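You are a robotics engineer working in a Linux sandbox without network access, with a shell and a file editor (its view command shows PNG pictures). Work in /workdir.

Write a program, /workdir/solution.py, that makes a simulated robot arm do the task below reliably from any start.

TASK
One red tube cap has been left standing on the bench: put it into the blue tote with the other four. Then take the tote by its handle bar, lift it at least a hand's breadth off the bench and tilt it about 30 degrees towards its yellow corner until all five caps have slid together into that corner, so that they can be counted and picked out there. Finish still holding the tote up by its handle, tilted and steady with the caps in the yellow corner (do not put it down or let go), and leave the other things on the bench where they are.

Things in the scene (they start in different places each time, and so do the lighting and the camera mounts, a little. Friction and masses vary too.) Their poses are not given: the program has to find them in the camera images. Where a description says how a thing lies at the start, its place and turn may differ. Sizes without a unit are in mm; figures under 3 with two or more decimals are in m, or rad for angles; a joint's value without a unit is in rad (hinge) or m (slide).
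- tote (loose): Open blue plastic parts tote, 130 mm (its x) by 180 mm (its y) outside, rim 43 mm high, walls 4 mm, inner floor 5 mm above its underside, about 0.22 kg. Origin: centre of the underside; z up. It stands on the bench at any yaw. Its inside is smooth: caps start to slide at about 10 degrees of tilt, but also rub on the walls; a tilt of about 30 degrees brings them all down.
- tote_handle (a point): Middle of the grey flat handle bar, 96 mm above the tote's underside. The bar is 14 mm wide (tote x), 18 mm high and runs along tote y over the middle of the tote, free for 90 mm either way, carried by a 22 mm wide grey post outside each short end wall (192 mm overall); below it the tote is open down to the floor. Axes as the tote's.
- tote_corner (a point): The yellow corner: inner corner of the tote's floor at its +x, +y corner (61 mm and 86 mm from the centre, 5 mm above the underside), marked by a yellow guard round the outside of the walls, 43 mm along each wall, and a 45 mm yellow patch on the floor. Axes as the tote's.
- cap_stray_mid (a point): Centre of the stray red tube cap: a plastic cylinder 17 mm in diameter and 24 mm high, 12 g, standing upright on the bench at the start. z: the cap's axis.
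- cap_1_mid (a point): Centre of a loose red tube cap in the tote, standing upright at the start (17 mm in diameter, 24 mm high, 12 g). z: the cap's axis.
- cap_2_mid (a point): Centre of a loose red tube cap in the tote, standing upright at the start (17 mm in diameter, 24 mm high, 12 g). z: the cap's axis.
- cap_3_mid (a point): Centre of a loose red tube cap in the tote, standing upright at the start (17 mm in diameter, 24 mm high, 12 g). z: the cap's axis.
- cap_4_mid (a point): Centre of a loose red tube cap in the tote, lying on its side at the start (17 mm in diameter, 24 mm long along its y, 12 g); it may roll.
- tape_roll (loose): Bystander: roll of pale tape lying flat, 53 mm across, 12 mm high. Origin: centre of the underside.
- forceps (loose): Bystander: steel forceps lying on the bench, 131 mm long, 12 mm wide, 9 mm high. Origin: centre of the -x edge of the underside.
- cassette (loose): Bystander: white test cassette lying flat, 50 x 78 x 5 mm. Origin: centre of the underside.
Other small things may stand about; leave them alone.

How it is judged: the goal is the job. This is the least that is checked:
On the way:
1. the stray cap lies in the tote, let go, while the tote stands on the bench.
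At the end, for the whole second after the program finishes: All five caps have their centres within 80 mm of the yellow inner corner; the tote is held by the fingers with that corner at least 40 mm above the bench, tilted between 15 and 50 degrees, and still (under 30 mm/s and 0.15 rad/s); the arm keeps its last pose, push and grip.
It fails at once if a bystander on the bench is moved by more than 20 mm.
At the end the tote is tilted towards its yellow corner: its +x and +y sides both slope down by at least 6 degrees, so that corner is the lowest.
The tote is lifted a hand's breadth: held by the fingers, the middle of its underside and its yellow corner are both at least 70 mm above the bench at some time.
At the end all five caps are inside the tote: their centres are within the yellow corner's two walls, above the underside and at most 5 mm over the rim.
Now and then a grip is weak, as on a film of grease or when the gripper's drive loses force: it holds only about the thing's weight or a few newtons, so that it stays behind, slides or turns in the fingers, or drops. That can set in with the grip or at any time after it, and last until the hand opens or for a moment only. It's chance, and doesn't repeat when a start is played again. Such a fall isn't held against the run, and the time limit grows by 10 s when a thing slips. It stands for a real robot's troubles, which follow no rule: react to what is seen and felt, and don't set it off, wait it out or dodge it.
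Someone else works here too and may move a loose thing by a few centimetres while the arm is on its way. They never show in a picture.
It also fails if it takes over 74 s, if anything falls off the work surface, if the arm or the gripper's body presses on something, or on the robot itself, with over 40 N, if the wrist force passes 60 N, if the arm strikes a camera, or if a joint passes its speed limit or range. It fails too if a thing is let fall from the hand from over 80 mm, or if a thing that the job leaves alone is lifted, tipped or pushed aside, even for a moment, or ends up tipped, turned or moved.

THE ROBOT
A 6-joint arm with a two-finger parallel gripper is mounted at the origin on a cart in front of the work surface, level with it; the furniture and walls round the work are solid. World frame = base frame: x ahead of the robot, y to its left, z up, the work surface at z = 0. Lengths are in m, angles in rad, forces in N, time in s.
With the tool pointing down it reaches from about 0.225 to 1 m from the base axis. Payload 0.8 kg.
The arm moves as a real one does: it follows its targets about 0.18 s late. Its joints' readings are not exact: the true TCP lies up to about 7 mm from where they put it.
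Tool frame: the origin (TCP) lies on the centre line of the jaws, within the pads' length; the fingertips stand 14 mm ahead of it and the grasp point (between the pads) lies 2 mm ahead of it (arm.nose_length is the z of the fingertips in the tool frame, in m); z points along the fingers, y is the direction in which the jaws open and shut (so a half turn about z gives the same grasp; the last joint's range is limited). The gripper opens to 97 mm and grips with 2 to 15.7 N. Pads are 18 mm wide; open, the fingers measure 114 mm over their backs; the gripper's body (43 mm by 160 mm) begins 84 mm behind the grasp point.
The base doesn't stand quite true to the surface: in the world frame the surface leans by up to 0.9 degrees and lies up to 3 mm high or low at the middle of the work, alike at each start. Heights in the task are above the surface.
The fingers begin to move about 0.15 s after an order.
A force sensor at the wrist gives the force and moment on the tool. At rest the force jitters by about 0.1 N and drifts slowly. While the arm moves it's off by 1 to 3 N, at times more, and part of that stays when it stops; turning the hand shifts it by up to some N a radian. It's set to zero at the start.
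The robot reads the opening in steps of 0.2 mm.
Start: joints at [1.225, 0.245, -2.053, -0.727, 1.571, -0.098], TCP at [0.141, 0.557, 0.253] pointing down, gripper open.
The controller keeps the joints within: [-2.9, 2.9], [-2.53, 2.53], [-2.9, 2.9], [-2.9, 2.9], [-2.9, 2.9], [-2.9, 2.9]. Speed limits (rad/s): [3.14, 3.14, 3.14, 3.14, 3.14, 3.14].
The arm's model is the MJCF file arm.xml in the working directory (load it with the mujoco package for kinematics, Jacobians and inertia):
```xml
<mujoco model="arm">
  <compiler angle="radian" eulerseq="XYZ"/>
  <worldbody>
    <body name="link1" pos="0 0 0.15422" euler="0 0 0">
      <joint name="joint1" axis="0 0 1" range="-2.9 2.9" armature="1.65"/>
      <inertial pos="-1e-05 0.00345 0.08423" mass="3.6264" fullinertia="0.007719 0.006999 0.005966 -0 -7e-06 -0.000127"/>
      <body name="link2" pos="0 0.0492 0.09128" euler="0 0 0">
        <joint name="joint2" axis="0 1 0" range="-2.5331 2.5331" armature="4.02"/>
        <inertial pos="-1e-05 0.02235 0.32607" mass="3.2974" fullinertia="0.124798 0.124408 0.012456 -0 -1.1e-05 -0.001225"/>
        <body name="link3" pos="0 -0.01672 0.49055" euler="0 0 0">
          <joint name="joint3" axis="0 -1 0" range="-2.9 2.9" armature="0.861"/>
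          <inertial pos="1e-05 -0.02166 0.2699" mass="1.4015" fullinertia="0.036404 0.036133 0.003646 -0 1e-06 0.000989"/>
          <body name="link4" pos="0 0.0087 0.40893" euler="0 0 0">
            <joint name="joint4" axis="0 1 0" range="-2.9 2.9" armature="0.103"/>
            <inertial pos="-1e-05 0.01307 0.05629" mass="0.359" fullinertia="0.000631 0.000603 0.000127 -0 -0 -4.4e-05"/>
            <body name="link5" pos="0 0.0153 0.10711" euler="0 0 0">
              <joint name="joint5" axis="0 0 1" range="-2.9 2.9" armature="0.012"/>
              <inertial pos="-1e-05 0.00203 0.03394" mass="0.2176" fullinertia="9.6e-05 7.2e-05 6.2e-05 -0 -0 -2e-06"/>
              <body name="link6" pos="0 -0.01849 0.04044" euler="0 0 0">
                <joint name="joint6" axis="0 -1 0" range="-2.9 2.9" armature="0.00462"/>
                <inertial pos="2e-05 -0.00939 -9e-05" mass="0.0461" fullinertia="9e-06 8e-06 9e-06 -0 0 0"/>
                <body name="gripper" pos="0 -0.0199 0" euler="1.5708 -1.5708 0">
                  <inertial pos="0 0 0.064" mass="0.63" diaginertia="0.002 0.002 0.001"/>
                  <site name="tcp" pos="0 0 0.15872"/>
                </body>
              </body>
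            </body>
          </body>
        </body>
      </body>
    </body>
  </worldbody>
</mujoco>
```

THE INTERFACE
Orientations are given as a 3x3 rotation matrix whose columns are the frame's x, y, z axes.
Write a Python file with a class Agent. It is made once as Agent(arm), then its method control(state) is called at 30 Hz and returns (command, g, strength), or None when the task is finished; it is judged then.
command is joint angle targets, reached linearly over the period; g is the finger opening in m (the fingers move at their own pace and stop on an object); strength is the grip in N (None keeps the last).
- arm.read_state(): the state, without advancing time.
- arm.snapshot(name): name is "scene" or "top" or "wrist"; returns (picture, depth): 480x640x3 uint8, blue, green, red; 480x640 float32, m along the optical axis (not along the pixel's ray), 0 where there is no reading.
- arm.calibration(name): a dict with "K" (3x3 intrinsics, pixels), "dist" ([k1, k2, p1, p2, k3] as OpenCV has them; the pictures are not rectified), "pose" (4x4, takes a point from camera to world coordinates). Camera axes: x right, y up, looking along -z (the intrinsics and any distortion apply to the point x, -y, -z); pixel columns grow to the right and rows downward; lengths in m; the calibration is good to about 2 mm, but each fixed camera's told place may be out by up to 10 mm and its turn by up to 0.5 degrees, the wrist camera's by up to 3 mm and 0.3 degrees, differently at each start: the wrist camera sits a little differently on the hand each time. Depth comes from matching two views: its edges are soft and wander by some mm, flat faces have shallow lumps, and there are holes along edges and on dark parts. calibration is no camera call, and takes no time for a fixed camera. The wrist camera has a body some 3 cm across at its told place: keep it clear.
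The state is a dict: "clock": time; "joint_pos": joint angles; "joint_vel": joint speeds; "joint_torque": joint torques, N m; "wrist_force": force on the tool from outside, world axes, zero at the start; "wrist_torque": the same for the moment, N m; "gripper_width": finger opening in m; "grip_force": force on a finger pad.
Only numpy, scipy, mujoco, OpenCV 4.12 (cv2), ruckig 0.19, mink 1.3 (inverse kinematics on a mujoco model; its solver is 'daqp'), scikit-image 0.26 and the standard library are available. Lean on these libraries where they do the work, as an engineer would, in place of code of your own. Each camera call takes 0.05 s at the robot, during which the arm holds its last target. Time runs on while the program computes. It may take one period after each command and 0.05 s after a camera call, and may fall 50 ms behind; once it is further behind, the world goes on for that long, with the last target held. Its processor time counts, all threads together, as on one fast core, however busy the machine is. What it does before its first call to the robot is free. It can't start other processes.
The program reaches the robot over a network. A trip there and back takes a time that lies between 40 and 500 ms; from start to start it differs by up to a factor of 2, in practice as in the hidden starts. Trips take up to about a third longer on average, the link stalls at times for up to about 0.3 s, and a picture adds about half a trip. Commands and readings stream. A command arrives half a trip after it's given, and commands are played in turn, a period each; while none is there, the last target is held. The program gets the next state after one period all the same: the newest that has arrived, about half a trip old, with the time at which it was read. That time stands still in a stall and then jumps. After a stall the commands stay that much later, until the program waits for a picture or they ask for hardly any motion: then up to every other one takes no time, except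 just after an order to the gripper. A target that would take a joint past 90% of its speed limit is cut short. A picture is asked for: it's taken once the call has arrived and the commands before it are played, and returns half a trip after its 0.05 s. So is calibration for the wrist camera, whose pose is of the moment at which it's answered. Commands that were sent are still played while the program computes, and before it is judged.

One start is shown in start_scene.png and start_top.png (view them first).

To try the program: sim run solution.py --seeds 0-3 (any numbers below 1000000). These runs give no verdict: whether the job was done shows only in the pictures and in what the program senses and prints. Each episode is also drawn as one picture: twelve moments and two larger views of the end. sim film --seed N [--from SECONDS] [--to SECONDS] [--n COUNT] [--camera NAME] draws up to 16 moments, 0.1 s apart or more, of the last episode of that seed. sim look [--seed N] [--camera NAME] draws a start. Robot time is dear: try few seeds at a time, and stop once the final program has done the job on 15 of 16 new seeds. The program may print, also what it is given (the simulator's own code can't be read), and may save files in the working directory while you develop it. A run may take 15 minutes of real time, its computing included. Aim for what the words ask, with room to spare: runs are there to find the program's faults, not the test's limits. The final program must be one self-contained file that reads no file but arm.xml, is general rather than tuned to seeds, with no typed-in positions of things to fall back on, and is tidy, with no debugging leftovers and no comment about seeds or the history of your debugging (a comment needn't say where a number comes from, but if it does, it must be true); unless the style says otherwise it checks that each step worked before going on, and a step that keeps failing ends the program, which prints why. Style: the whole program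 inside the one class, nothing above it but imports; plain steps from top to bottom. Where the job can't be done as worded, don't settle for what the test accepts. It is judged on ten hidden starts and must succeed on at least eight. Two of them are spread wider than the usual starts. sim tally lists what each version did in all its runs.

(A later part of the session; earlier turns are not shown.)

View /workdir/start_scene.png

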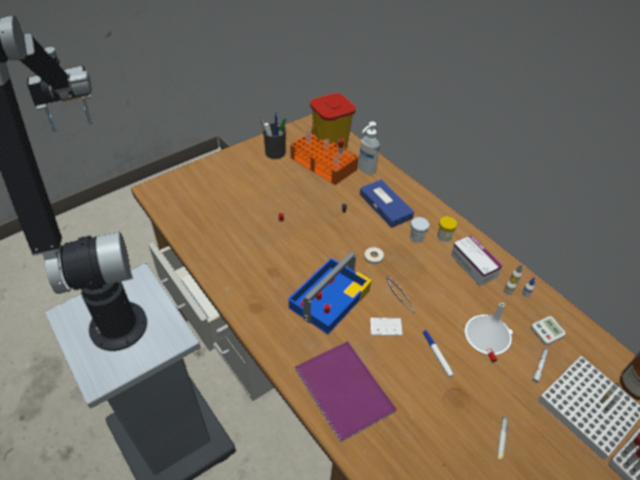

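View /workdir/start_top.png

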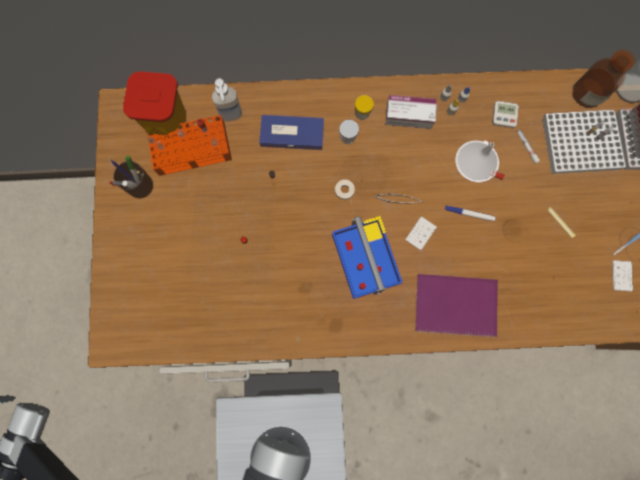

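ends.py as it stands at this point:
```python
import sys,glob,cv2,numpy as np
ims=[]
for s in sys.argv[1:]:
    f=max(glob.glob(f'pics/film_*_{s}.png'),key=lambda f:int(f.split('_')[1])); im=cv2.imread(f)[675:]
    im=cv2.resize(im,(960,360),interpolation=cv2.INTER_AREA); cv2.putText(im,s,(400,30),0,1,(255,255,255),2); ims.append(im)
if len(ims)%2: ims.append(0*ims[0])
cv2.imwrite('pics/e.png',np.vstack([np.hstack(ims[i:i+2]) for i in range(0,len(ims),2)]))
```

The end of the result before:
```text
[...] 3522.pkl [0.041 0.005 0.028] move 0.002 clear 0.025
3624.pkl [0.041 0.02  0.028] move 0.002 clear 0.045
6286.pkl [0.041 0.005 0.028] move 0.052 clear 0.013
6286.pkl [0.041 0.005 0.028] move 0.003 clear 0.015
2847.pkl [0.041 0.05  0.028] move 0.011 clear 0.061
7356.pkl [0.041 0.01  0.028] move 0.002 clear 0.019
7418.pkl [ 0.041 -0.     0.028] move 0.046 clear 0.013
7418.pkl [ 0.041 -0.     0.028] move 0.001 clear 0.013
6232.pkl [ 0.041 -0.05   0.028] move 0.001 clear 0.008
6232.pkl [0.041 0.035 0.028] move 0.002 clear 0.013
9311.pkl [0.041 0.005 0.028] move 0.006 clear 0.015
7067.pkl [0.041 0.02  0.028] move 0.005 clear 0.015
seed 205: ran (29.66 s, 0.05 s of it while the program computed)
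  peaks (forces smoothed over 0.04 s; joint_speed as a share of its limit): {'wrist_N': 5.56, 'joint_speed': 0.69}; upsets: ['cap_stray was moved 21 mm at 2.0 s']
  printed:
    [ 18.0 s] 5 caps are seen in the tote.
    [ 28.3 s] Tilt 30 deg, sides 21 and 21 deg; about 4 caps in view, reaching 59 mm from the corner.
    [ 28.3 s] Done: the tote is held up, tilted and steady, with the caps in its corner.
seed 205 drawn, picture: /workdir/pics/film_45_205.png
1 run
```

```bash
cd /workdir; sim run solution.py --seeds 300-307 | grep -v -e drawn -e printed; python ends.py 300 301 302 303 304 305 306 307; cp pics/e.png pics/e1.png
```

View /workdir/pics/e1.png

```text
seed 300: ran (37.63 s, 0.17 s of it while the program computed)
  peaks (forces smoothed over 0.04 s; joint_speed as a share of its limit): {'wrist_N': 10.26, 'joint_speed': 0.69}; upsets: ['cap_stray was moved 15 mm at 1.5 s']
    [ 16.9 s] 5 caps are seen in the tote.
    [ 23.2 s] The grip on the tote has failed; setting it down for a new grip.
    [ 36.3 s] Tilt 30 deg, sides 21 and 21 deg; about 4 caps in view, reaching 65 mm from the corner.
    [ 36.3 s] Done: the tote is held up, tilted and steady, with the caps in its corner.
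seed 301: ran (32.95 s, 0.24 s of it while the program computed)
  peaks (forces smoothed over 0.04 s; joint_speed as a share of its limit): {'wrist_N': 3.24, 'joint_speed': 0.68}; upsets: ['cap_stray was moved 23 mm at 1.3 s']
    [ 19.7 s] 5 caps are seen in the tote.
    [ 31.6 s] Tilt 30 deg, sides 21 and 21 deg; about 5 caps in view, reaching 50 mm from the corner.
    [ 31.6 s] Done: the tote is held up, tilted and steady, with the caps in its corner.
seed 302: ran (42.63 s, 0.06 s of it while the program computed)
  peaks (forces smoothed over 0.04 s; joint_speed as a share of its limit): {'wrist_N': 5.91, 'joint_speed': 0.69}; upsets: ['cap_stray was moved 35 mm at 1.4 s']
    [  7.7 s] The cap is not in the fingers.
    [ 14.3 s] The cap is not in the fingers.
    [ 30.7 s] 5 caps are seen in the tote.
    [ 41.3 s] Tilt 30 deg, sides 21 and 21 deg; about 5 caps in view, reaching 51 mm from the corner.
    [ 41.3 s] Done: the tote is held up, tilted and steady, with the caps in its corner.
seed 303: ran (30.12 s, 0.05 s of it while the program computed)
  peaks (forces smoothed over 0.04 s; joint_speed as a share of its limit): {'wrist_N': 9.61, 'joint_speed': 0.69}
    [  9.1 s] Moving over to a freer spot in the tote.
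    [ 10.3 s] Moving over to a freer spot in the tote.
    [ 18.4 s] 5 caps are seen in the tote.
    [ 28.8 s] Tilt 30 deg, sides 21 and 21 deg; about 5 caps in view, reaching 51 mm from the corner.
    [ 28.8 s] Done: the tote is held up, tilted and steady, with the caps in its corner.
seed 304: ran (27.04 s, 0.17 s of it while the program computed)
  peaks (forces smoothed over 0.04 s; joint_speed as a share of its limit): {'wrist_N': 3.88, 'joint_speed': 0.69}
    [ 15.8 s] 5 caps are seen in the tote.
    [ 25.7 s] Tilt 30 deg, sides 20 and 21 deg; about 5 caps in view, reaching 56 mm from the corner.
    [ 25.7 s] Done: the tote is held up, tilted and steady, with the caps in its corner.
seed 305: ran (30.07 s, 0.06 s of it while the program computed)
  peaks (forces smoothed over 0.04 s; joint_speed as a share of its limit): {'wrist_N': 13.65, 'joint_speed': 0.69}; upsets: ['cap_stray was moved 32 mm at 1.3 s']
    [ 10.0 s] Moving over to a freer spot in the tote.
    [ 18.4 s] 5 caps are seen in the tote.
    [ 28.7 s] Tilt 30 deg, sides 21 and 21 deg; about 4 caps in view, reaching 46 mm from the corner.
    [ 28.7 s] Done: the tote is held up, tilted and steady, with the caps in its corner.
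seed 306: ran (28.07 s, 0.05 s of it while the program computed)
  peaks (forces smoothed over 0.04 s; joint_speed as a share of its limit): {'wrist_N': 5.11, 'joint_speed': 0.69}; upsets: ['cap_stray was moved 31 mm at 1.0 s']
    [ 16.8 s] 5 caps are seen in the tote.
    [ 26.7 s] Tilt 30 deg, sides 20 and 21 deg; about 5 caps in view, reaching 50 mm from the corner.
    [ 26.7 s] Done: the tote is held up, tilted and steady, with the caps in its corner.
seed 307: ran (30.02 s, 0.06 s of it while the program computed)
  peaks (forces smoothed over 0.04 s; joint_speed as a share of its limit): {'wrist_N': 12.74, 'joint_speed': 0.69}
    [ 17.8 s] 5 caps are seen in the tote.
    [ 28.7 s] Tilt 30 deg, sides 20 and 21 deg; about 4 caps in view, reaching 51 mm from the corner.
    [ 28.7 s] Done: the tote is held up, tilted and steady, with the caps in its corner.
8 run
```

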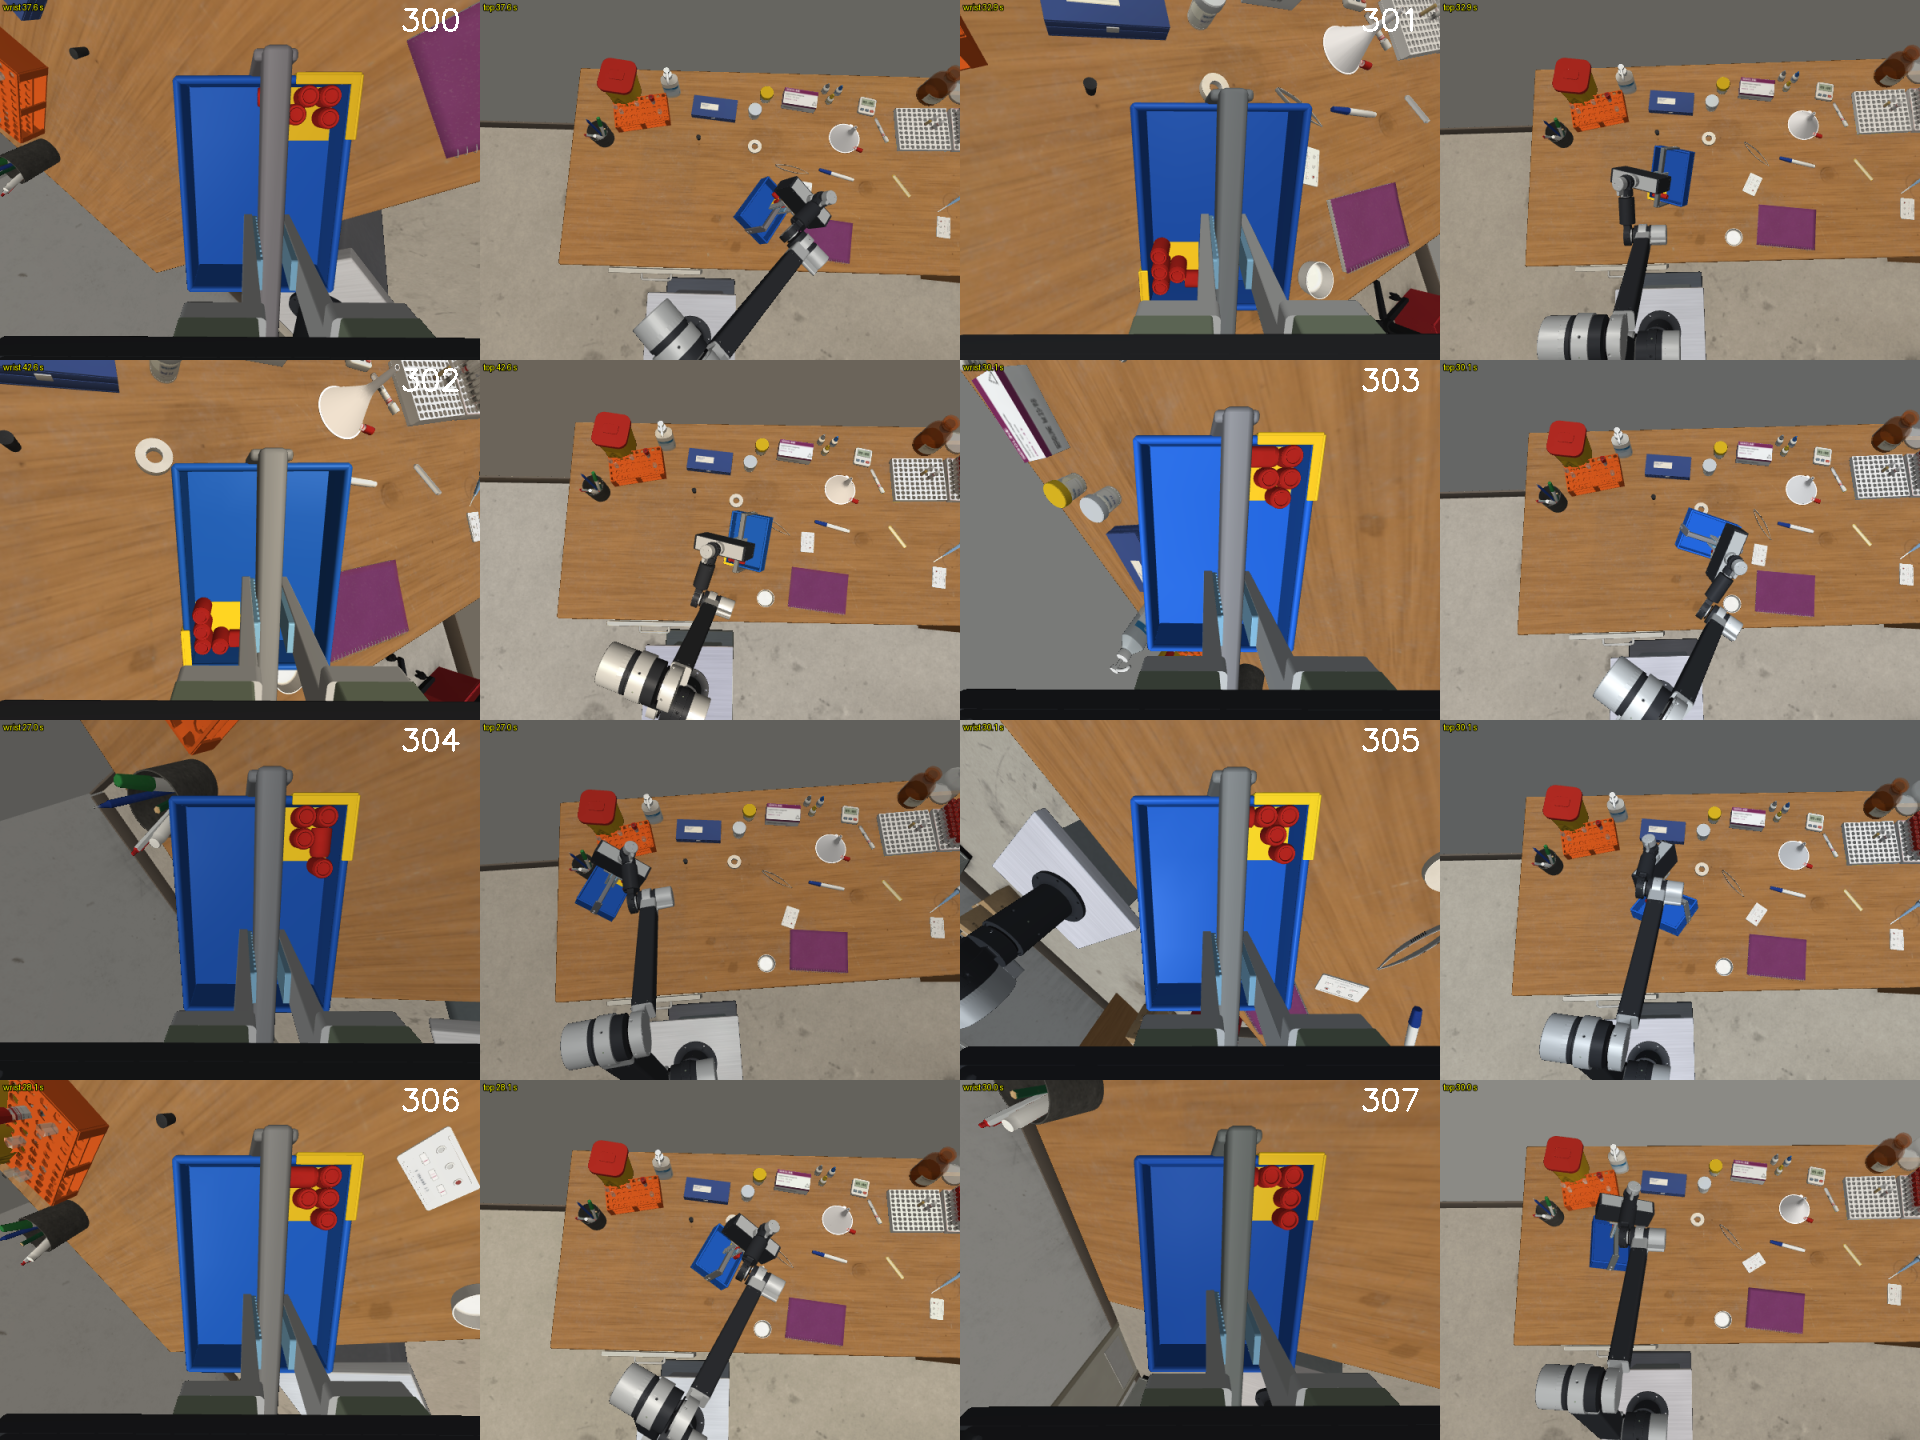

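```bash
cd /workdir; sim run solution.py --seeds 308-315 | grep -v -e drawn -e printed; python ends.py 308 309 310 311 312 313 314 315; sim tally | tail -3
```

View /workdir/pics/e.png

```text
seed 308: ran (28.11 s, 0.07 s of it while the program computed)
  peaks (forces smoothed over 0.04 s; joint_speed as a share of its limit): {'wrist_N': 3.57, 'joint_speed': 0.68}; upsets: ['cap_stray was moved 21 mm at 1.4 s']
    [ 16.6 s] 5 caps are seen in the tote.
    [ 26.8 s] Tilt 30 deg, sides 21 and 21 deg; about 5 caps in view, reaching 49 mm from the corner.
    [ 26.8 s] Done: the tote is held up, tilted and steady, with the caps in its corner.
seed 309: ran (28.08 s, 0.07 s of it while the program computed)
  peaks (forces smoothed over 0.04 s; joint_speed as a share of its limit): {'wrist_N': 9.25, 'joint_speed': 0.69}
    [ 16.9 s] 5 caps are seen in the tote.
    [ 26.8 s] Tilt 30 deg, sides 21 and 21 deg; about 4 caps in view, reaching 44 mm from the corner.
    [ 26.8 s] Done: the tote is held up, tilted and steady, with the caps in its corner.
seed 310: ran (30.65 s, 0.11 s of it while the program computed)
  peaks (forces smoothed over 0.04 s; joint_speed as a share of its limit): {'wrist_N': 7.23, 'joint_speed': 0.69}
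    [ 18.7 s] 5 caps are seen in the tote.
    [ 29.3 s] Tilt 30 deg, sides 21 and 21 deg; about 6 caps in view, reaching 51 mm from the corner.
    [ 29.3 s] Done: the tote is held up, tilted and steady, with the caps in its corner.
seed 311: ran (29.32 s, 0.06 s of it while the program computed)
  peaks (forces smoothed over 0.04 s; joint_speed as a share of its limit): {'wrist_N': 6.13, 'joint_speed': 0.69}
    [ 10.0 s] Moving over to a freer spot in the tote.
    [ 18.2 s] 5 caps are seen in the tote.
    [ 28.0 s] Tilt 30 deg, sides 21 and 21 deg; about 5 caps in view, reaching 73 mm from the corner.
    [ 28.0 s] Done: the tote is held up, tilted and steady, with the caps in its corner.
seed 312: ran (28.57 s, 0.1 s of it while the program computed)
  peaks (forces smoothed over 0.04 s; joint_speed as a share of its limit): {'wrist_N': 14.76, 'joint_speed': 0.69}; upsets: ['cap_stray was moved 31 mm at 1.6 s']
    [ 16.8 s] 5 caps are seen in the tote.
    [ 27.2 s] Tilt 30 deg, sides 21 and 21 deg; about 4 caps in view, reaching 47 mm from the corner.
    [ 27.2 s] Done: the tote is held up, tilted and steady, with the caps in its corner.
seed 313: ran (30.42 s, 0.06 s of it while the program computed)
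  peaks (forces smoothed over 0.04 s; joint_speed as a share of its limit): {'wrist_N': 4.15, 'joint_speed': 0.69}; upsets: ['cap_stray was moved 16 mm at 1.7 s']
    [ 10.0 s] Moving over to a freer spot in the tote.
    [ 18.6 s] 5 caps are seen in the tote.
    [ 29.1 s] Tilt 30 deg, sides 21 and 21 deg; about 5 caps in view, reaching 48 mm from the corner.
    [ 29.1 s] Done: the tote is held up, tilted and steady, with the caps in its corner.
seed 314: ran (27.98 s, 0.11 s of it while the program computed)
  peaks (forces smoothed over 0.04 s; joint_speed as a share of its limit): {'wrist_N': 6.39, 'joint_speed': 0.69}; upsets: ['cap_stray was moved 18 mm at 1.3 s']
    [ 16.8 s] 5 caps are seen in the tote.
    [ 26.7 s] Tilt 30 deg, sides 21 and 21 deg; about 5 caps in view, reaching 50 mm from the corner.
    [ 26.7 s] Done: the tote is held up, tilted and steady, with the caps in its corner.
seed 315: ran (28.44 s, 0.1 s of it while the program computed)
  peaks (forces smoothed over 0.04 s; joint_speed as a share of its limit): {'wrist_N': 9.54, 'joint_speed': 0.69}
    [ 16.6 s] 5 caps are seen in the tote.
    [ 27.1 s] Tilt 30 deg, sides 21 and 21 deg; about 5 caps in view, reaching 50 mm from the corner.
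    [ 27.1 s] Done: the tote is held up, tilted and steady, with the caps in its corner.
8 run
version 10, solution.py: 16 runs, on seeds 100-115; peak wrist force 14 N, highest fall 4 mm, largest shift of a thing to be left alone 0 mm
version 11, solution.py: 8 runs, on seeds 200-207; peak wrist force 8 N, highest fall 4 mm, largest shift of a thing to be left alone 0 mm
version 12, solution.py as it stands: 17 runs, on seeds 205,300-315; peak wrist force 15 N, highest fall 4 mm, largest shift of a thing to be left alone 0 mm
```

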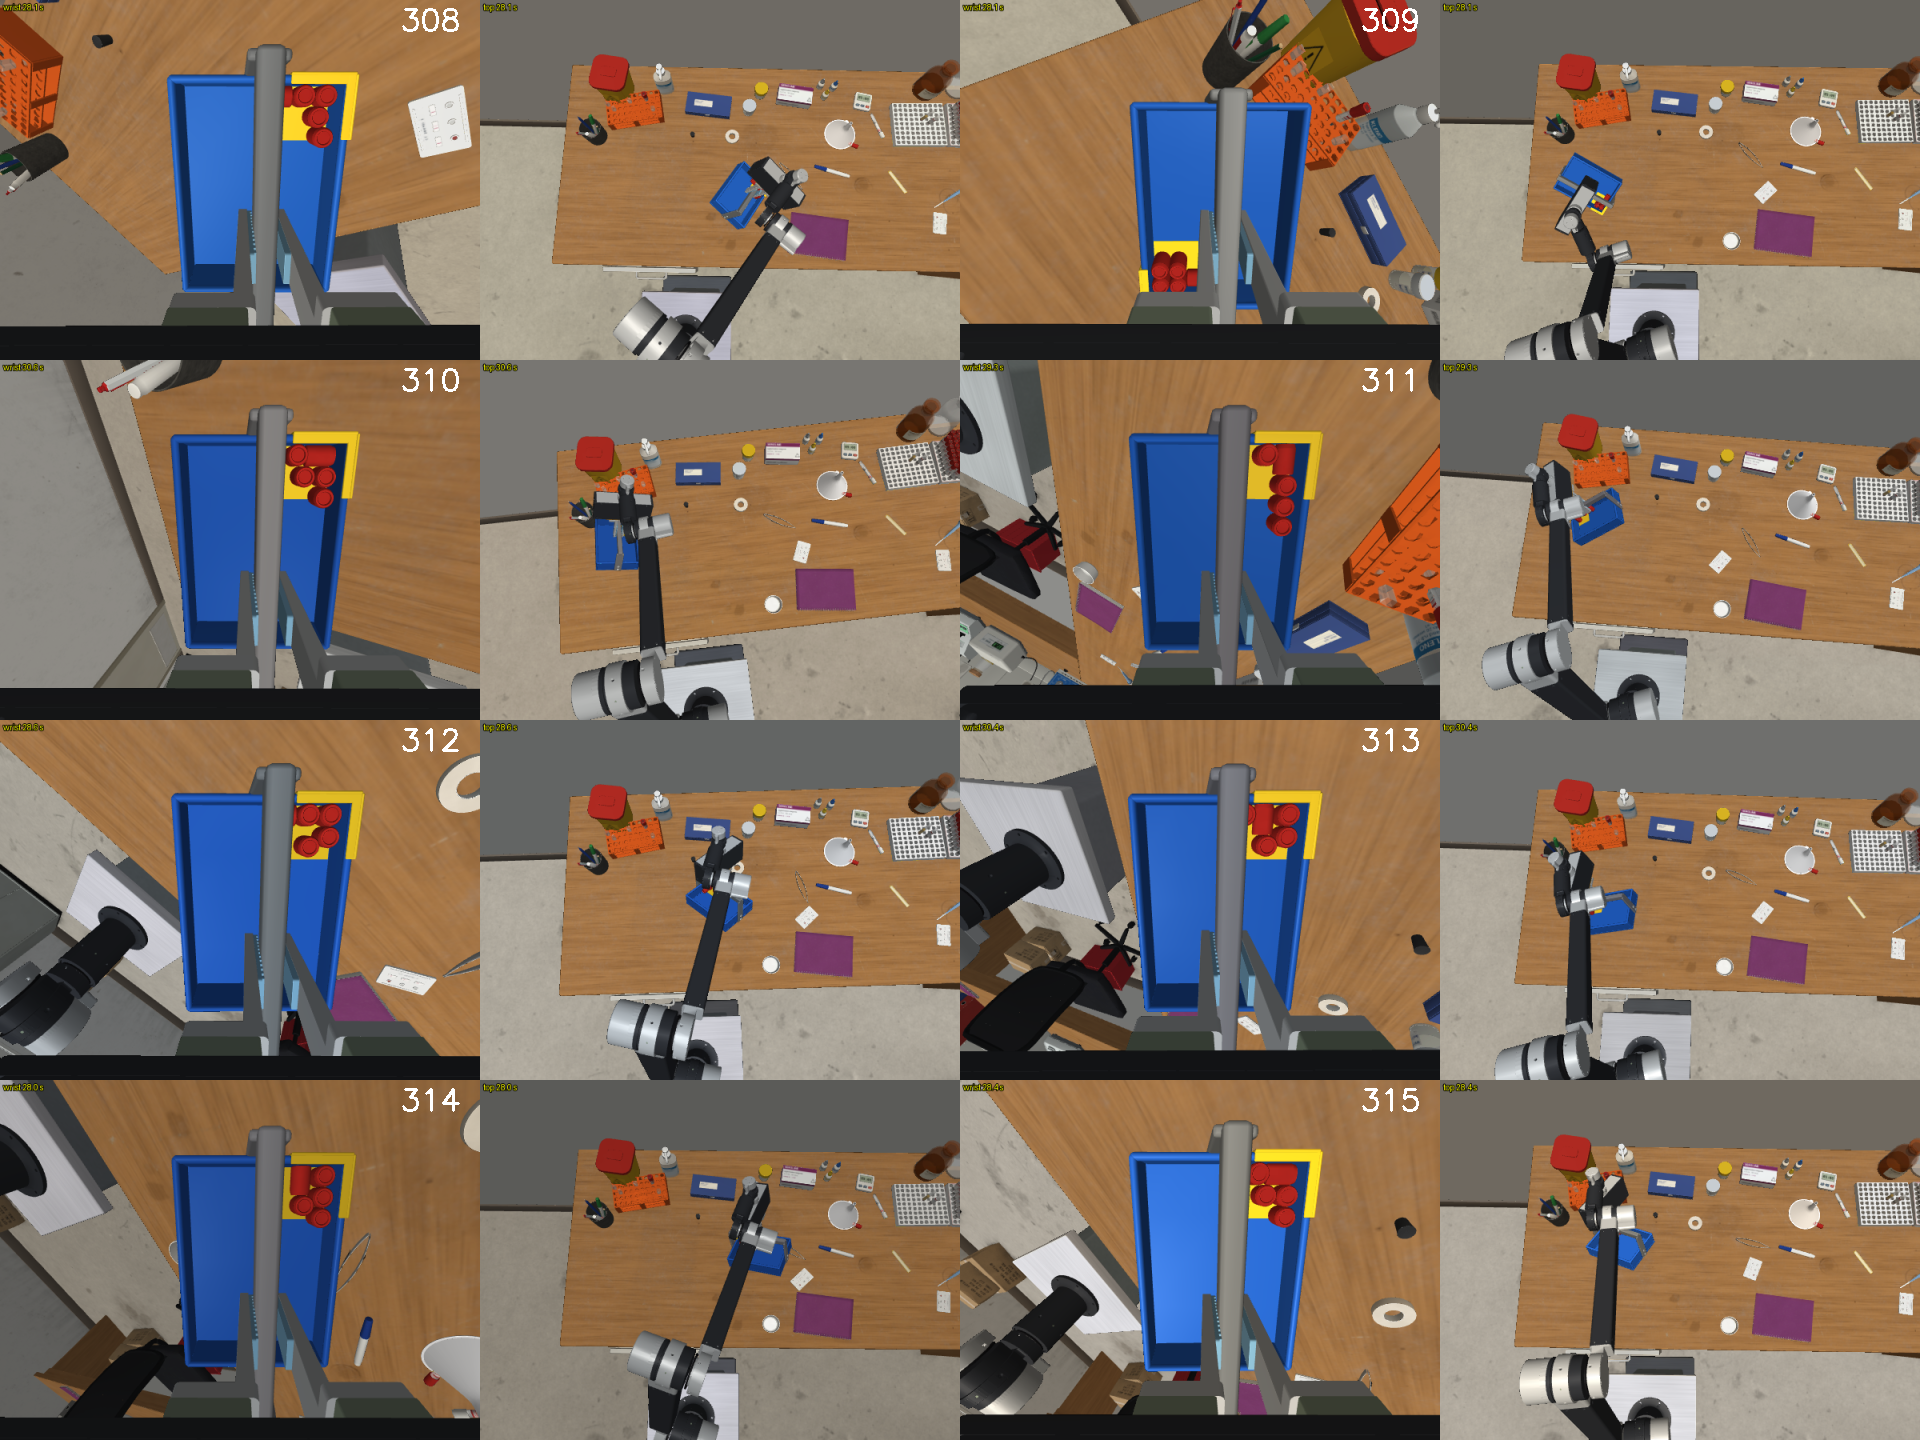

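```bash
cd /workdir; mkdir -p dev; mv data probe.py v.py v2.py c.py t2.py tiltsim.py tr.py pv.py off.py ends.py edit.py mk*.py inj_*.py dbg.py dev/; rm -rf __pycache__; ls; grep -n -i -E "pickle|debug|open\(|#" solution.py | cut -c1-150; wc -l solution.py
```

```text
arm.xml
dev
pics
solution.py
start_scene.png
start_top.png
22:    # Lengths are in m, angles in rad, forces in N. The tote's parts are in the tote's frame.
28:    UPRIGHT = 0.0195              # a cap that looks higher than this is standing
30:    # The hand: half sizes across the tool's x and y, and where the wide part begins.
35:    # How the job is done.
36:    LOOK_HEIGHT = 0.19            # TCP height for a first close look
37:    CLEAR_HEIGHT = 0.16           # TCP height at which a held cap clears the bar
40:    BAR_DEPTH = 0.008             # the bar is gripped this far up the pads from the TCP
41:    BAR_OFFSET = -0.010           # and this far along it, roughly over the tilted load
42:    LANE = 0.041                  # the cap goes in this far from the bar's centre line
43:    LIFT = 0.100                  # height of the tote's lowest point when it is held up
45:    ELBOW_FOLD = 2.62             # the tote is held further out if the elbow would fold more
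46:    GATHERED = 0.077              # no part of a gathered cap is further from the corner
62:        self.tote = None          # latest pose of the tote on the bench
63:        self.tote_caps = None     # points on the caps in it, in its frame
64:        self.obstacles = None     # points on whatever stands on the bench: x, y, height
65:        self.strays = []          # places of red things on the bench that may be caps
66:        self.others = []          # places of red things that are to be left alone
68:        self.in_hand = None       # the tote's pose in the hand, as last seen
69:        self.as_gripped = None    # the same, when the fingers closed
86:    # ------------------------------------------------------------------ the job
96:                # The fall may have moved the tote and spilt caps.
130:                # There is one stray cap at the start, so any other red thing is to be left alone.
139:    # ------------------------------------------------------------------ the cap
191:        taken = np.empty((0, 3))      # kept from view to view, as the bar hides other caps in each
273:            clearance = np.sort(np.append(gaps, [0.012] * 4))[3]      # ignores a few noisy points
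280:    # ------------------------------------------------------------------ the tote
324:            # Straight at the corner to pack the caps, then evenly so that none sticks along a wall.
423:    # ------------------------------------------------------------------ seeing
482:            # The middle of a cap's outline lies on the line of sight through its centre.
522:        # Join the halves on either side of the bar.
544:        def misfit(step, points):       # step: a shift, then a turn in units of 10 rad
598:        # A lying cap curves away from the camera, so only about 85% of its footprint is seen.
619:    # ------------------------------------------------------------------ moving
655:        # The arm lags, so a guarded move keeps watch a little beyond its last command.
712:    # ------------------------------------------------------------------ geometry
775 solution.py
```

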